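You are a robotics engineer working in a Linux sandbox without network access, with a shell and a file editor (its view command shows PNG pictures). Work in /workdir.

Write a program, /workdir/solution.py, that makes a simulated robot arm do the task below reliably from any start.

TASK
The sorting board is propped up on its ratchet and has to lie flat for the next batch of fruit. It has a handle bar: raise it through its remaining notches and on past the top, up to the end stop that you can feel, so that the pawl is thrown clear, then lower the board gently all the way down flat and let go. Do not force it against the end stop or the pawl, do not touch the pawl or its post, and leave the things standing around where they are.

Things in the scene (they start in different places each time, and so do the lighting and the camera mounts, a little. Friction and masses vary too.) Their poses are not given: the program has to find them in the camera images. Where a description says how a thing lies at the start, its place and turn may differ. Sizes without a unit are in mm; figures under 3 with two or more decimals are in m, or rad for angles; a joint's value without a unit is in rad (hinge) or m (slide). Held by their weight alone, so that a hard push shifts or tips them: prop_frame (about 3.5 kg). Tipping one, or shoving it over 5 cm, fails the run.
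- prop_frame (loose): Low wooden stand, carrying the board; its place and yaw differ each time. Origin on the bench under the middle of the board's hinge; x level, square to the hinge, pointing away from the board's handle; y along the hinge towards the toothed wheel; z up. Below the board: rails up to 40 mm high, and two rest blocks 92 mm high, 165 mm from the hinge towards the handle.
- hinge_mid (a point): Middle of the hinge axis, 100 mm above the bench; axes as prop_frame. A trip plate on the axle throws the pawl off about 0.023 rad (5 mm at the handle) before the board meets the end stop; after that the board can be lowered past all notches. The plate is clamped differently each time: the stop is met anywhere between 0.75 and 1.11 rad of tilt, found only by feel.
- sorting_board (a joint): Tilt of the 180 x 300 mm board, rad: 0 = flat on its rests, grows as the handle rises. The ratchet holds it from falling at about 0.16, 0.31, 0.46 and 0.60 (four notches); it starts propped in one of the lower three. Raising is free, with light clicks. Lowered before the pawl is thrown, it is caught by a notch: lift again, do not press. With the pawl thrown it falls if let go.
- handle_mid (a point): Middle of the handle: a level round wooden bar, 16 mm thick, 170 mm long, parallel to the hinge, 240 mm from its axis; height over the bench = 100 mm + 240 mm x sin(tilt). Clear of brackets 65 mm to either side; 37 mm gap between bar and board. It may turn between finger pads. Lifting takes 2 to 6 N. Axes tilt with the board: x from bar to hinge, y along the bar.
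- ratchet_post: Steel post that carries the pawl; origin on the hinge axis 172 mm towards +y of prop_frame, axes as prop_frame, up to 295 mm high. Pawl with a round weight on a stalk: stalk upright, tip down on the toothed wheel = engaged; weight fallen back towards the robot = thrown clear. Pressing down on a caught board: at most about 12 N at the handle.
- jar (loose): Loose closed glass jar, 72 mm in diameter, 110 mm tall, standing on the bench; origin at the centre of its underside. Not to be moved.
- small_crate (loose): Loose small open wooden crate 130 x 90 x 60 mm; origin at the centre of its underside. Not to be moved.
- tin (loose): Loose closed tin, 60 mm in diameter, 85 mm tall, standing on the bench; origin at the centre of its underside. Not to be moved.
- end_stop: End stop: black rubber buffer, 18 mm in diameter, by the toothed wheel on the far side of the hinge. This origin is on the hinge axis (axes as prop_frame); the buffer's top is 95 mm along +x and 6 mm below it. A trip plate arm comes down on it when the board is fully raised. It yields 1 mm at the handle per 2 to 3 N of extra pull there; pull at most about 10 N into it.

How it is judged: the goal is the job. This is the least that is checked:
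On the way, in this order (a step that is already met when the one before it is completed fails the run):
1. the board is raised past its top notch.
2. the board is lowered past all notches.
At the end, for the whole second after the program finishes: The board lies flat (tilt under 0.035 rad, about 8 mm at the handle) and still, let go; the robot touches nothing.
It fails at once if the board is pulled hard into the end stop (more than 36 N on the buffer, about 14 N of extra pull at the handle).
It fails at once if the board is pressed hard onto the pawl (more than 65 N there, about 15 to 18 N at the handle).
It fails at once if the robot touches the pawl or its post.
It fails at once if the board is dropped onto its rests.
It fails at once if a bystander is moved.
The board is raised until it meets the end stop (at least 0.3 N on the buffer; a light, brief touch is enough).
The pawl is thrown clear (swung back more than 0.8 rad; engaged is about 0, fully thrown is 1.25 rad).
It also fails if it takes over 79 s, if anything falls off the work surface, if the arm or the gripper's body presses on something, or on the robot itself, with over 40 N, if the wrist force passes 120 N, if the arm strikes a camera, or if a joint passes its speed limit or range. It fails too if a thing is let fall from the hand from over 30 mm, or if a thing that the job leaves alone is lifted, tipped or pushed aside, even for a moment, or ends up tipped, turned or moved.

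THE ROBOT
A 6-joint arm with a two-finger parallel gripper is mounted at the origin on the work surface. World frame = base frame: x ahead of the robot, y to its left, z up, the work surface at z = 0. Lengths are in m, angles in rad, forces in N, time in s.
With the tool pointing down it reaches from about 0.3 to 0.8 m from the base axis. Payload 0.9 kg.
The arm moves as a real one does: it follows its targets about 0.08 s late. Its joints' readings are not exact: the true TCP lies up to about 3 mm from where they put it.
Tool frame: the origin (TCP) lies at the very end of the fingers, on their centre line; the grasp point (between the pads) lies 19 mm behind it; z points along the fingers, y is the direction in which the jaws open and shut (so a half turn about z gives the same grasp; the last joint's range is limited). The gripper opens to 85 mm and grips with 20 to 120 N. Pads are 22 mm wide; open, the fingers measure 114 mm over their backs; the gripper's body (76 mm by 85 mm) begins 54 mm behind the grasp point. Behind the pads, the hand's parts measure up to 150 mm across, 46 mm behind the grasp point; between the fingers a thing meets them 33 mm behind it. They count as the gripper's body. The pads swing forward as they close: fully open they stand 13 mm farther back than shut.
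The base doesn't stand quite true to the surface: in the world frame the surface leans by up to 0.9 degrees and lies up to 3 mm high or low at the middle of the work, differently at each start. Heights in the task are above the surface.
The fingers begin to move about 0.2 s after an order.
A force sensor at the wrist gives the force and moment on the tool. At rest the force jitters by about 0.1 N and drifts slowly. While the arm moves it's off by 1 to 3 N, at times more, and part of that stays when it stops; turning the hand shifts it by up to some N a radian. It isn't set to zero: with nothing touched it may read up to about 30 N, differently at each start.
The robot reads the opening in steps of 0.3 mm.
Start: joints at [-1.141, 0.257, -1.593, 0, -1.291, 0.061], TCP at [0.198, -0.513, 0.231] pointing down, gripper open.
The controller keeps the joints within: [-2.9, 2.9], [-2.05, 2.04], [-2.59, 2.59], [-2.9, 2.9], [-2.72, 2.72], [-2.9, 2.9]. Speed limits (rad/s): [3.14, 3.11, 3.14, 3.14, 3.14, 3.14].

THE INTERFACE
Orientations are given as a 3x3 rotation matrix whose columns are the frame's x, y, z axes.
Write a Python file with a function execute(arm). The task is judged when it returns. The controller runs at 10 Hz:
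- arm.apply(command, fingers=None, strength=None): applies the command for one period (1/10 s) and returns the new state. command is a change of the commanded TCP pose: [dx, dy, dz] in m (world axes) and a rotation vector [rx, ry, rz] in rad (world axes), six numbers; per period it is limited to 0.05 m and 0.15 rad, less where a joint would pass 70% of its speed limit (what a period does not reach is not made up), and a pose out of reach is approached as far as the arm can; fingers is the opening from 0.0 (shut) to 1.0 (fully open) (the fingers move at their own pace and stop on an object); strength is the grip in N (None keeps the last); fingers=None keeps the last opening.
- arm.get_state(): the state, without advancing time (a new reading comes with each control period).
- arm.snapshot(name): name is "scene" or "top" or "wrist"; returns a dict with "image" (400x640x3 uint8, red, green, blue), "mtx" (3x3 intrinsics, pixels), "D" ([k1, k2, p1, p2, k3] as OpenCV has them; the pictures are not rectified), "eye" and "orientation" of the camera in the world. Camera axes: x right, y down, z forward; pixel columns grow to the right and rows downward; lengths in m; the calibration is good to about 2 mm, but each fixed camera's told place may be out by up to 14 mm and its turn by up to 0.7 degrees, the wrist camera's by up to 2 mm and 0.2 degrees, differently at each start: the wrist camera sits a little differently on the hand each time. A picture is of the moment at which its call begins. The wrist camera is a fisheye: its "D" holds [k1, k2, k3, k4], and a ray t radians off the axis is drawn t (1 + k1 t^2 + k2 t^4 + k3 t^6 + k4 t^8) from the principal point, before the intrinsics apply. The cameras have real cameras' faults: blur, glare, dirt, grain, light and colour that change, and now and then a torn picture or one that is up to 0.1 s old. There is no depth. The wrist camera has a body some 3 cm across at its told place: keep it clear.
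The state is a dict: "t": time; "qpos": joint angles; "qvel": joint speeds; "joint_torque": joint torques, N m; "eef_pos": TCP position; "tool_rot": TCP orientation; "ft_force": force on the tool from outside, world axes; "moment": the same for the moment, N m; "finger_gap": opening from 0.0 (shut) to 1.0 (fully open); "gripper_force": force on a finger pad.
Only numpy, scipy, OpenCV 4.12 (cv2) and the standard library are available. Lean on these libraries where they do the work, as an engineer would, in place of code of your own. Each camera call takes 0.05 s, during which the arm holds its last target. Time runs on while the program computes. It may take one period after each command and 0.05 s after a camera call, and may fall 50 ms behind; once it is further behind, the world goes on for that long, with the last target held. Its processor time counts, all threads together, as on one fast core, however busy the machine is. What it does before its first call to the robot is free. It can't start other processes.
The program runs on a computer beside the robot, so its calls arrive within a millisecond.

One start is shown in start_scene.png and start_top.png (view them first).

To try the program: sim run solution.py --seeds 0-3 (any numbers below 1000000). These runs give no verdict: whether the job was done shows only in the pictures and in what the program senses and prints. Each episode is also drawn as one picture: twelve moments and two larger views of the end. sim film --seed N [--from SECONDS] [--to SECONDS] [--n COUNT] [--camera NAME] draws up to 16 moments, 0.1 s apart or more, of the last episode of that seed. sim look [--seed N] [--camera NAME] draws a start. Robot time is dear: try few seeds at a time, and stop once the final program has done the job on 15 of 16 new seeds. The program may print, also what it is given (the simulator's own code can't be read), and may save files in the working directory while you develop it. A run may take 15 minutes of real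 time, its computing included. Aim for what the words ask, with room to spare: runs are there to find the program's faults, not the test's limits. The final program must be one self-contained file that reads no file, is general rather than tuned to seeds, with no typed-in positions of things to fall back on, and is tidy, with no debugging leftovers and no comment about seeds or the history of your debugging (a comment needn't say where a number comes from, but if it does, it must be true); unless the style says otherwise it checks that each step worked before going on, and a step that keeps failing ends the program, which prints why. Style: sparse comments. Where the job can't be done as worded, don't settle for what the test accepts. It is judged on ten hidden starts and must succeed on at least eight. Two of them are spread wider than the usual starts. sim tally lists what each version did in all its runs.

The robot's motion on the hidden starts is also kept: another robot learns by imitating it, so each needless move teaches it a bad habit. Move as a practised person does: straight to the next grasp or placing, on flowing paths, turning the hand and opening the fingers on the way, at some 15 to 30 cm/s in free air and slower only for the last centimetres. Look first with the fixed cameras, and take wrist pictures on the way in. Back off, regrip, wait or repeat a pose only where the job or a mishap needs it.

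View /workdir/start_scene.png

View /workdir/start_top.png

```bash
cd /workdir; ls -la; sim --help; sim run --help; sim look --help; sim film --help; nproc; python3 -c "import cv2,scipy;print(cv2.__version__,scipy.__version__)"
```

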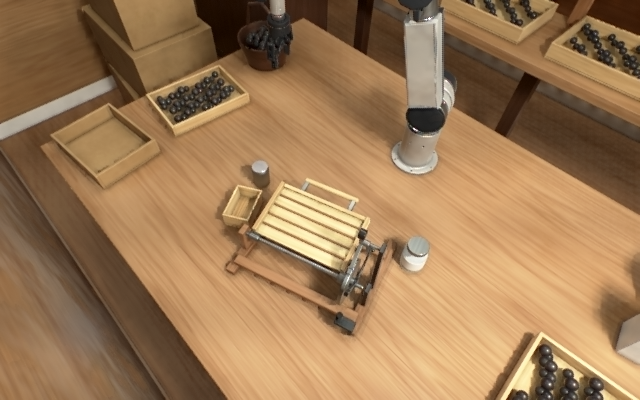

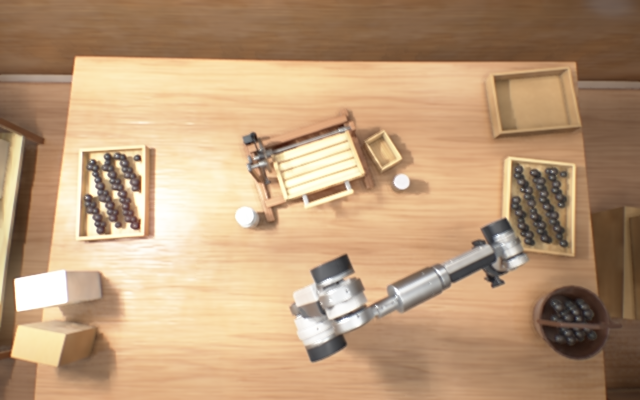

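```text
total 628
drwxr-xr-x  3 agent agent   4096 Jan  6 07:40 .
drwxr-xr-x 23 root  root    4096 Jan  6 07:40 ..
drwxr-xr-x  2 agent agent   4096 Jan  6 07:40 pics
-rw-r--r--  1 agent agent 375520 Jan  1  1970 start_scene.png
-rw-r--r--  1 agent agent 251723 Jan  1  1970 start_top.png
usage: sim [-h] {run,look,film,tally} ...

positional arguments:
  {run,look,film,tally}

options:
  -h, --help            show this help message and exit
usage: sim run [-h] [--seeds SEEDS] [--film] program

positional arguments:
  program

options:
  -h, --help     show this help message and exit
  --seeds SEEDS
  --film
usage: sim look [-h] [--seed SEED] [--camera CAMERA]

options:
  -h, --help       show this help message and exit
  --seed SEED
  --camera CAMERA
usage: sim film [-h] [--seed SEED] [--from START] [--to STOP] [--n N]
                [--camera CAMERA]

options:
  -h, --help       show this help message and exit
  --seed SEED
  --from START
  --to STOP
  --n N
  --camera CAMERA
4
4.12.0 1.16.1
```

```bash
cd /workdir; for s in 0 1 2; do sim look --seed $s; done; sim look --seed 0 --camera wrist; ls pics; python3 -c "
import cv2
a=cv2.imread('start_scene.png')[140:350,200:450];b=cv2.imread('start_top.png')[80:250,210:430]
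cv2.imwrite('z1.png',cv2.resize(a,None,fx=4,fy=4,interpolation=cv2.INTER_CUBIC));cv2.imwrite('z2.png',cv2.resize(b,None,fx=5,fy=5,interpolation=cv2.INTER_CUBIC))"
```

View /workdir/z1.png

View /workdir/z2.png

```text
picture: /workdir/pics/look_1.png
picture: /workdir/pics/look_2.png
picture: /workdir/pics/look_3.png
picture: /workdir/pics/look_4.png
look_1.png
look_2.png
look_3.png
look_4.png
```

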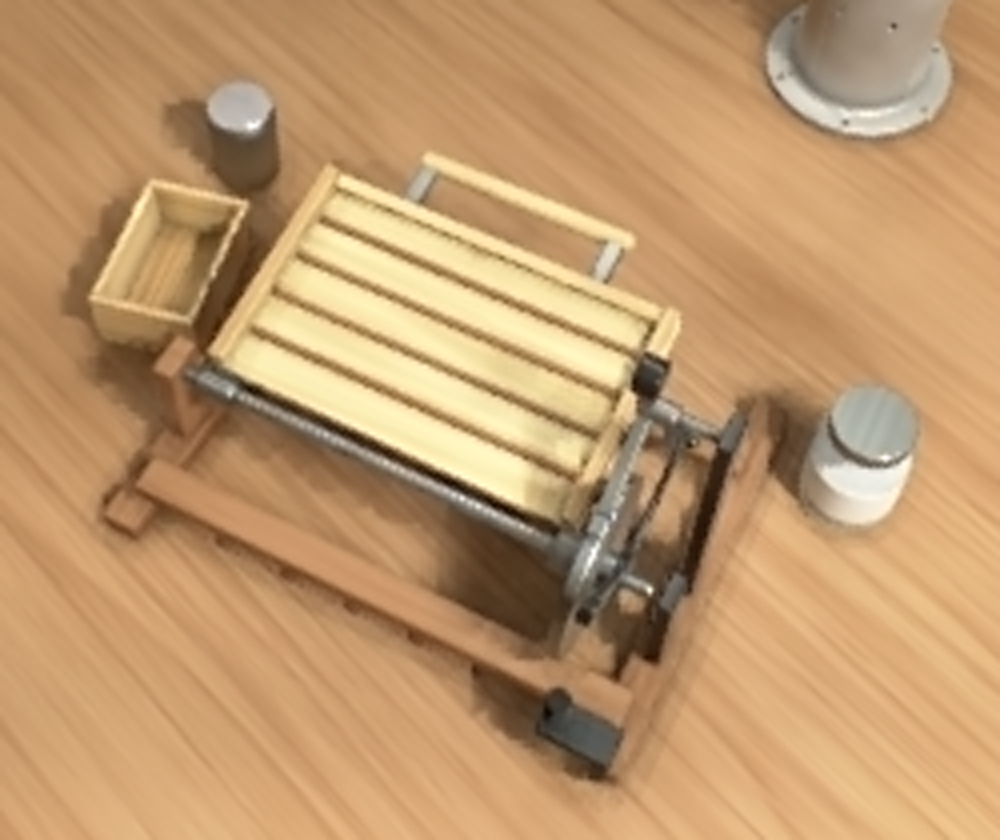

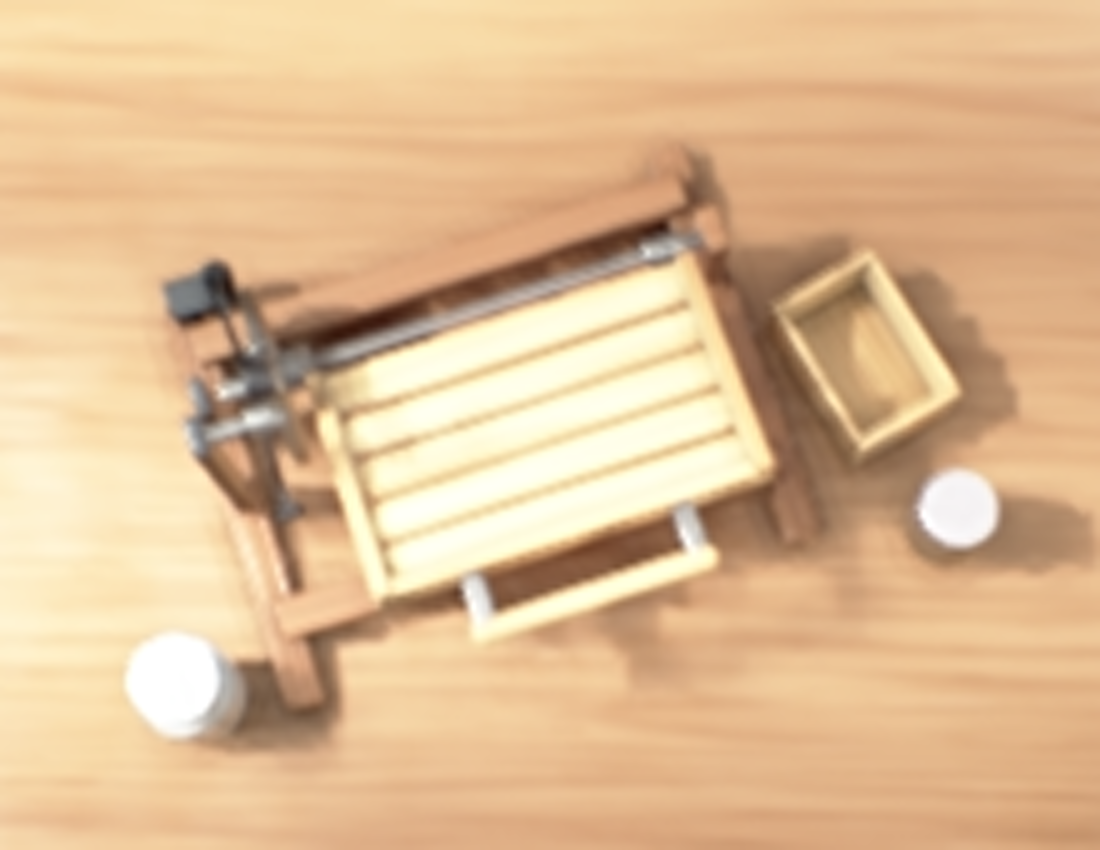

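View /workdir/pics/look_1.png

View /workdir/pics/look_2.png

View /workdir/pics/look_3.png

View /workdir/pics/look_4.png

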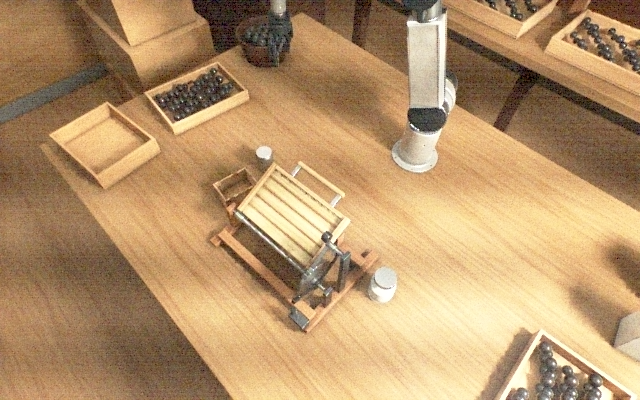

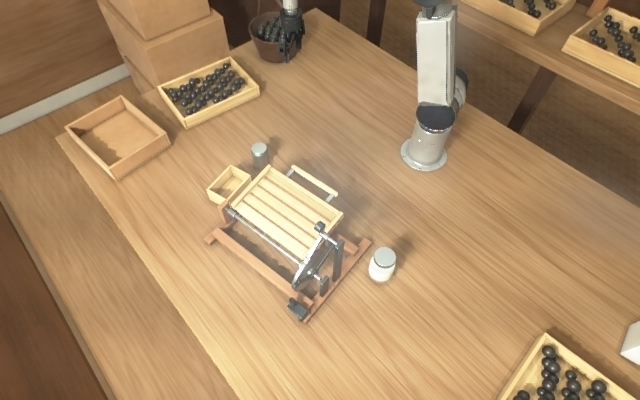

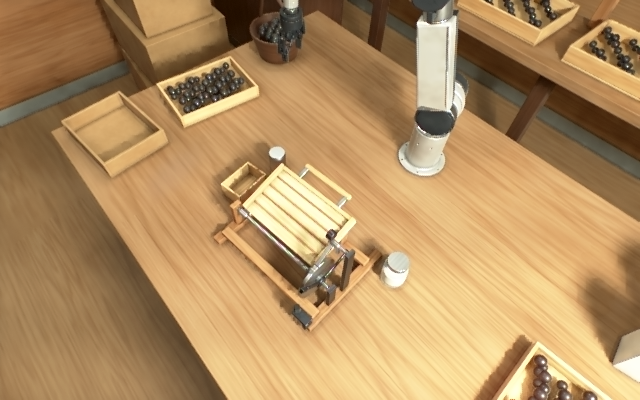

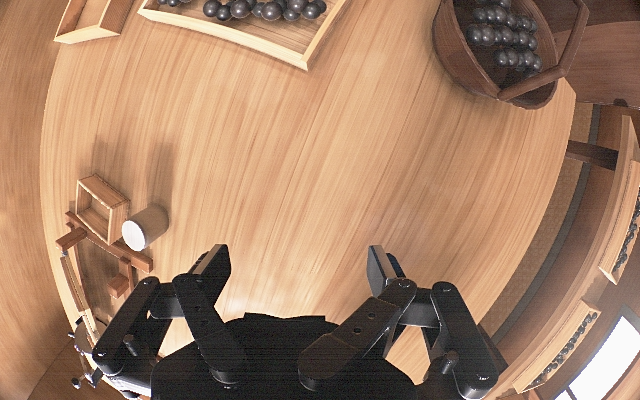

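```bash
cd /workdir; mkdir -p data; cat > cap.py <<'E'
import numpy as np, pickle, os, time
def execute(arm):
    s=arm.get_state()
    d={n:arm.snapshot(n) for n in ("scene","top","wrist")}
    d['state']=s
    np.set_printoptions(precision=4,suppress=True)
    i=0
    while os.path.exists(f'data/start_{i}.pkl'): i+=1
    pickle.dump(d,open(f'data/start_{i}.pkl','wb'))
    print(i)
    if i==0:
        print(s)
        for n in ("scene","top","wrist"): print(n,{k:v for k,v in d[n].items() if k!='image'})
E
time sim run cap.py --seeds 0; ls data
```

```text
seed 0: ran (1.45 s)
  peaks (forces smoothed over 0.04 s; joint_speed as a share of its limit): {'wrist_N': 0.03, 'joint_speed': 0.0}
  printed:
    0
    {'t': 0.0, 'qpos': array([-1.1414,  0.2576, -1.5939,  0.0001, -1.2911,  0.0606]), 'qvel': array([ 0.0017, -0.001 , -0.0033, -0.001 , -0.0024, -0.0002]), 'joint_torque': array([ -0.0675, -20.2812,  12.9276,  -0.611 ,   0.0067,   0.0126]), 'eef_pos': array([ 0.1982, -0.5128,  0.2308]), 'tool_rot': array([[ 0.3605, -0.9328, -0.0004],
           [-0.9328, -0.3605,  0.001 ],
           [-0.0011, -0.    , -1.    ]]), 'ft_force': array([  8.5785,  16.573 , -27.7652]), 'moment': array([ 0.5373, -0.0257,  0.1512]), 'gripper_force': 0.0, 'finger_gap': 0.9993793911007026}
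    scene {'mtx': array([[400.1,   0. , 310.3],
           [  0. , 400.1, 208.2],
           [  0. ,   0. ,   1. ]]), 'D': array([0.028, 0.   , 0.   , 0.   , 0.   ]), 'eye': array([0.9823, 0.4512, 1.1493]), 'orientation': array([[-0.7254,  0.5654, -0.3925],
           [ 0.6881,  0.6109, -0.3916],
           [ 0.0184, -0.5541, -0.8322]])}
    top {'mtx': array([[474.3,   0. , 326.2],
           [  0. , 474.3, 172.1],
           [  0. ,   0. ,   1. ]]), 'D': array([ 0.16, -0.22,  0.  ,  0.  ,  0.  ]), 'eye': array([ 0.1807, -0.0339,  1.8062]), 'orientation': array([[ 0.0131, -0.9789,  0.2039],
           [-0.9999, -0.0118,  0.008 ],
           [-0.0054, -0.2039, -0.979 ]])}
    wrist {'mtx': array([[247.428,   0.   , 318.264],
           [  0.   , 247.496, 201.052],
           [  0.   ,   0.   ,   1.   ]]), 'D': array([-0.0237,  0.0026, -0.002 ,  0.0001]), 'eye': array([ 0.2123, -0.5883,  0.3728]), 'orientation': array([[-0.933 , -0.3438, -0.1068],
           [-0.36  ,  0.8921,  0.2729],
           [ 0.0015,  0.2931, -0.9561]])}
1 run
start_0.pkl

real	0m4.373s
user	0m0.046s
sys	0m0.000s
```

```bash
cd /workdir; sim run cap.py --seeds 1-15 | grep -A1 -E "printed" | grep -v printed | tr -d '\n-'; python3 -c "
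import pickle,cv2,numpy as np
S=[];T=[]
for i in range(16):
    d=pickle.load(open(f'data/start_{i}.pkl','rb'))
    S.append(d['scene']['image'][120:370,170:450,::-1]);T.append(d['top']['image'][60:280,180:460,::-1])
    print(d['scene']['eye'].round(3),d['top']['eye'].round(3),d['top']['mtx'][0],d['top']['D'])
g=lambda L:cv2.resize(np.vstack([np.hstack(L[i*4:i*4+4]) for i in range(4)]),None,fx=1.5,fy=1.5,interpolation=cv2.INTER_CUBIC)
cv2.imwrite('z1.png',g(S));cv2.imwrite('z2.png',g(T))"
```

View /workdir/z1.png

View /workdir/z2.png

```text
    1    2    3    4    5    6    7    8    9    10    11    12    13    14    15[0.982 0.451 1.149] [ 0.181 -0.034  1.806] [474.3   0.  326.2] [ 0.16 -0.22  0.    0.    0.  ]
[0.984 0.485 1.129] [0.192 0.006 1.783] [474.3   0.  326.2] [ 0.16 -0.22  0.    0.    0.  ]
[0.949 0.482 1.135] [ 0.17  -0.046  1.787] [474.3   0.  326.2] [ 0.16 -0.22  0.    0.    0.  ]
[0.955 0.49  1.137] [ 0.175 -0.038  1.813] [474.3   0.  326.2] [ 0.16 -0.22  0.    0.    0.  ]
[1.004 0.486 1.129] [ 0.204 -0.021  1.805] [474.3   0.  326.2] [ 0.16 -0.22  0.    0.    0.  ]
[0.998 0.472 1.141] [ 0.178 -0.042  1.808] [474.3   0.  326.2] [ 0.16 -0.22  0.    0.    0.  ]
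[0.998 0.493 1.145] [ 0.185 -0.016  1.788] [474.3   0.  326.2] [ 0.16 -0.22  0.    0.    0.  ]
[0.947 0.46  1.123] [ 0.14  -0.042  1.788] [474.3   0.  326.2] [ 0.16 -0.22  0.    0.    0.  ]
[0.992 0.506 1.128] [ 0.183 -0.006  1.822] [474.3   0.  326.2] [ 0.16 -0.22  0.    0.    0.  ]
[0.96  0.491 1.135] [ 0.212 -0.009  1.802] [474.3   0.  326.2] [ 0.16 -0.22  0.    0.    0.  ]
[1.004 0.475 1.118] [ 0.189 -0.04   1.806] [474.3   0.  326.2] [ 0.16 -0.22  0.    0.    0.  ]
[0.956 0.484 1.142] [ 0.17  -0.008  1.812] [474.3   0.  326.2] [ 0.16 -0.22  0.    0.    0.  ]
[0.982 0.506 1.117] [0.16  0.009 1.783] [474.3   0.  326.2] [ 0.16 -0.22  0.    0.    0.  ]
[0.96  0.495 1.114] [ 0.214 -0.012  1.818] [474.3   0.  326.2] [ 0.16 -0.22  0.    0.    0.  ]
[0.946 0.512 1.151] [0.19  0.014 1.79 ] [474.3   0.  326.2] [ 0.16 -0.22  0.    0.    0.  ]
[0.958 0.46  1.109] [ 0.203 -0.052  1.809] [474.3   0.  326.2] [ 0.16 -0.22  0.    0.    0.  ]
```

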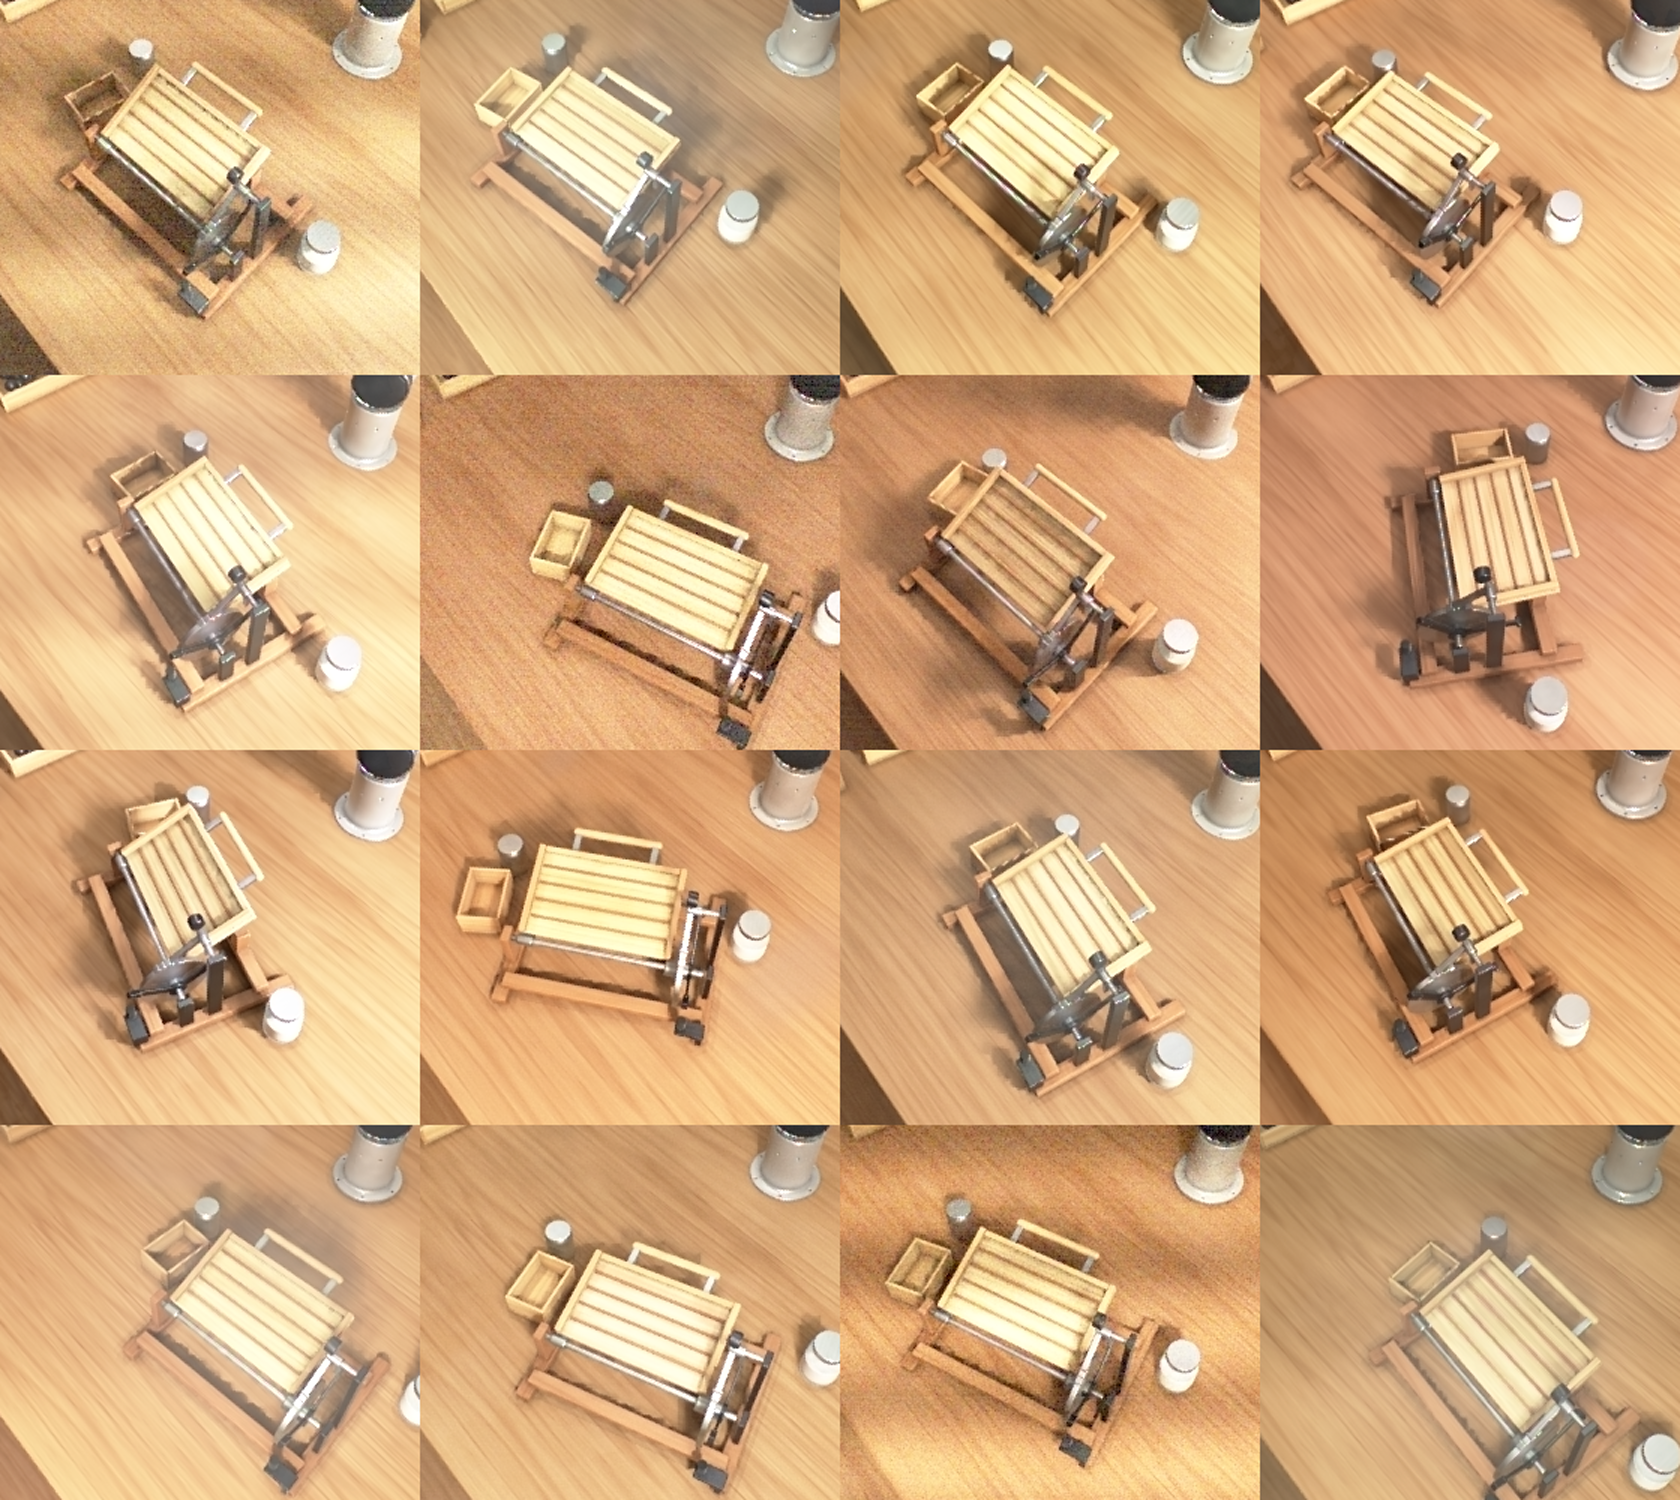

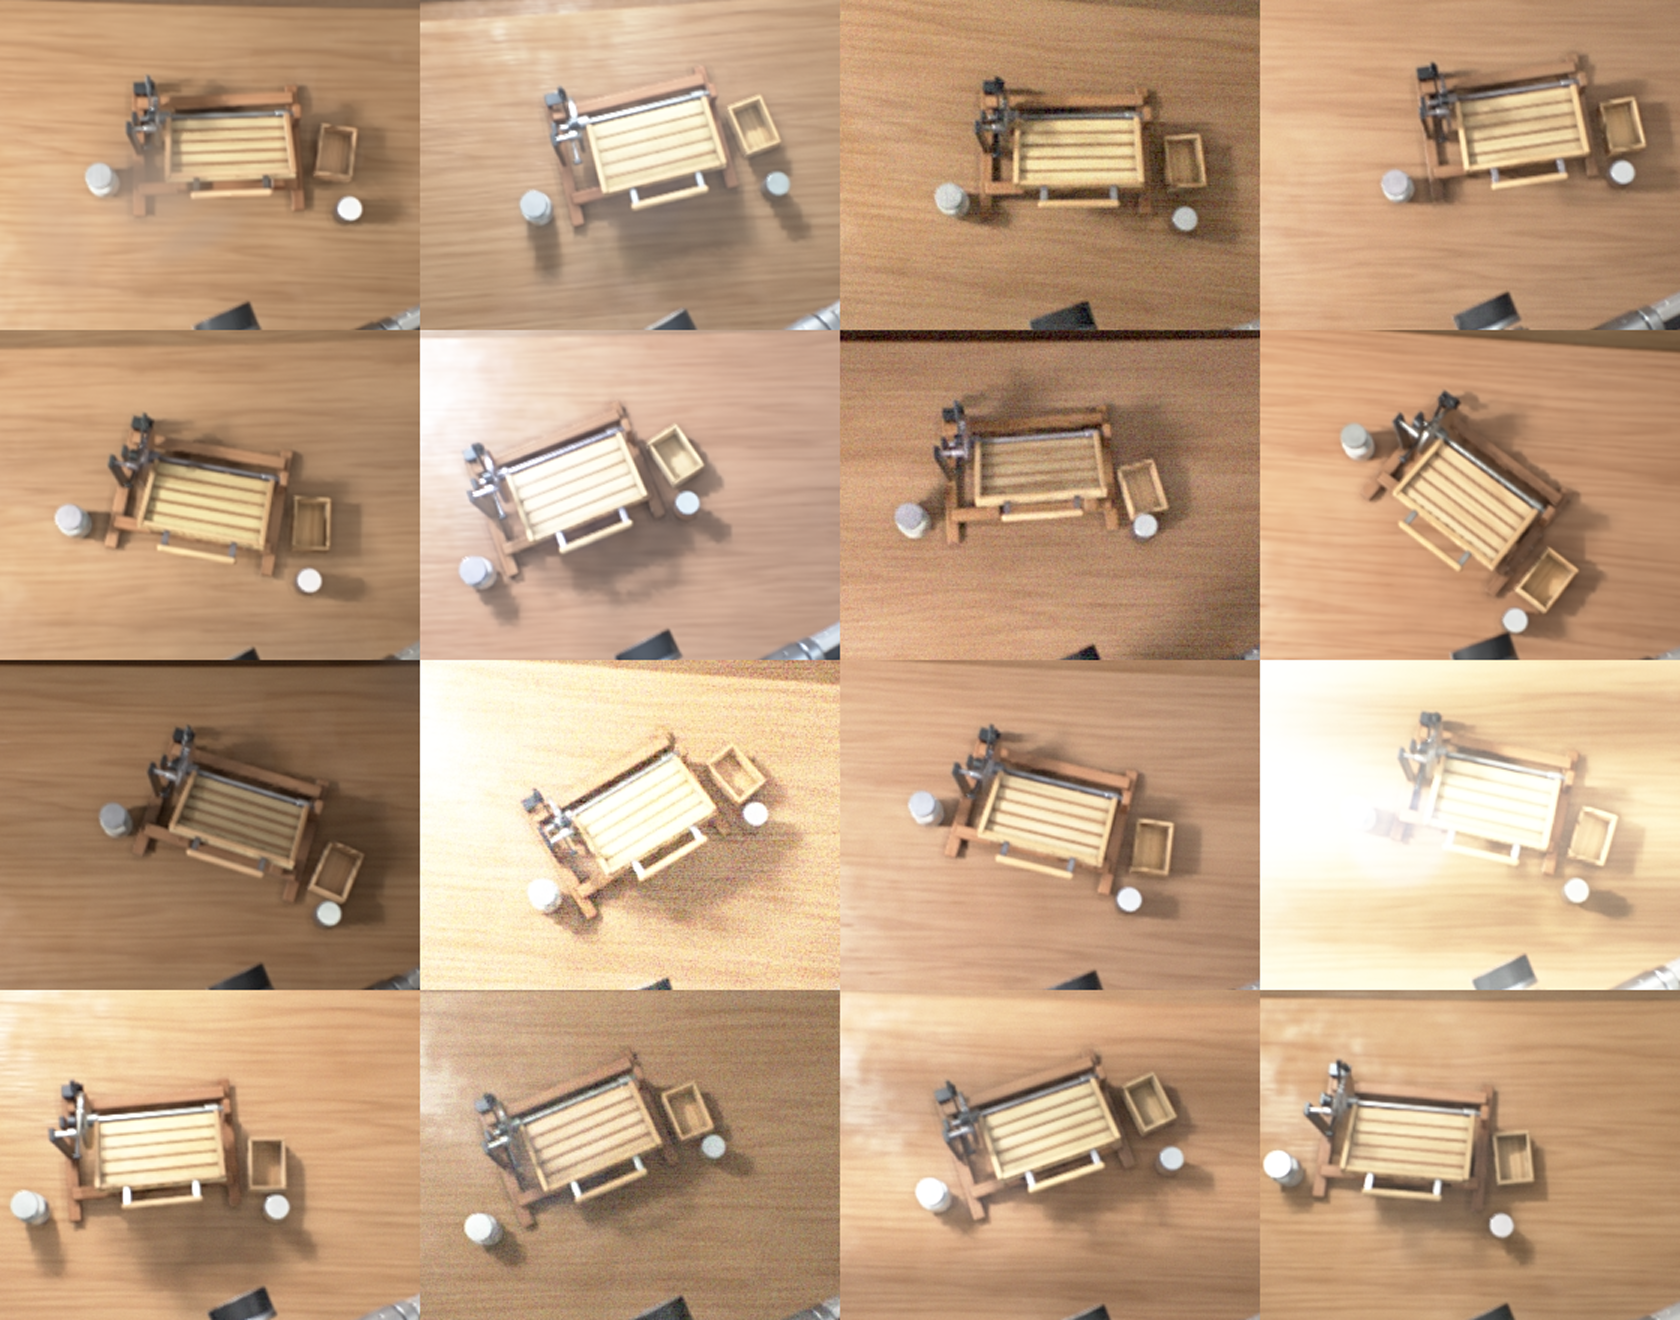

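```bash
cd /workdir; cat > util.py <<'E'
import numpy as np,cv2,pickle
np.set_printoptions(precision=4,suppress=True,linewidth=160)
def proj(c,P):
    P=np.asarray(P,float);q=(P.reshape(-1,3)-c['eye'])@c['orientation'];D=c['D'];K=c['mtx']
    if len(D)==4:
        r=np.hypot(q[:,0],q[:,1])+1e-12;t=np.arctan2(r,q[:,2]);t2=t*t
        u=q[:,:2]*(t*(1+t2*(D[0]+t2*(D[1]+t2*(D[2]+t2*D[3]))))/r)[:,None]
    else:
        u=q[:,:2]/q[:,2:];r2=(u*u).sum(1);u=u*(1+r2*(D[0]+r2*(D[1]+r2*D[4])))[:,None]
    return (u*[K[0,0],K[1,1]]+K[:2,2]).reshape(P.shape[:-1]+(2,))
def samp(c,P):
    u=proj(c,P).astype(np.float32);return cv2.remap(c['image'],u[...,0],u[...,1],cv2.INTER_CUBIC)
E
python3 -c "
from util import *
d=pickle.load(open('data/start_2.pkl','rb'))
X,Y=np.meshgrid(np.arange(.8,.2,-.001),np.arange(.35,-.35,-.001),indexing='ij')
L=[]
for z in (.1,.175):
  P=np.dstack([X,Y,X*0+z]);L.append(np.hstack([samp(d[n],P) for n in ('top','scene')]))
cv2.imwrite('z1.png',np.vstack(L)[...,::-1])"
```

View /workdir/z1.png

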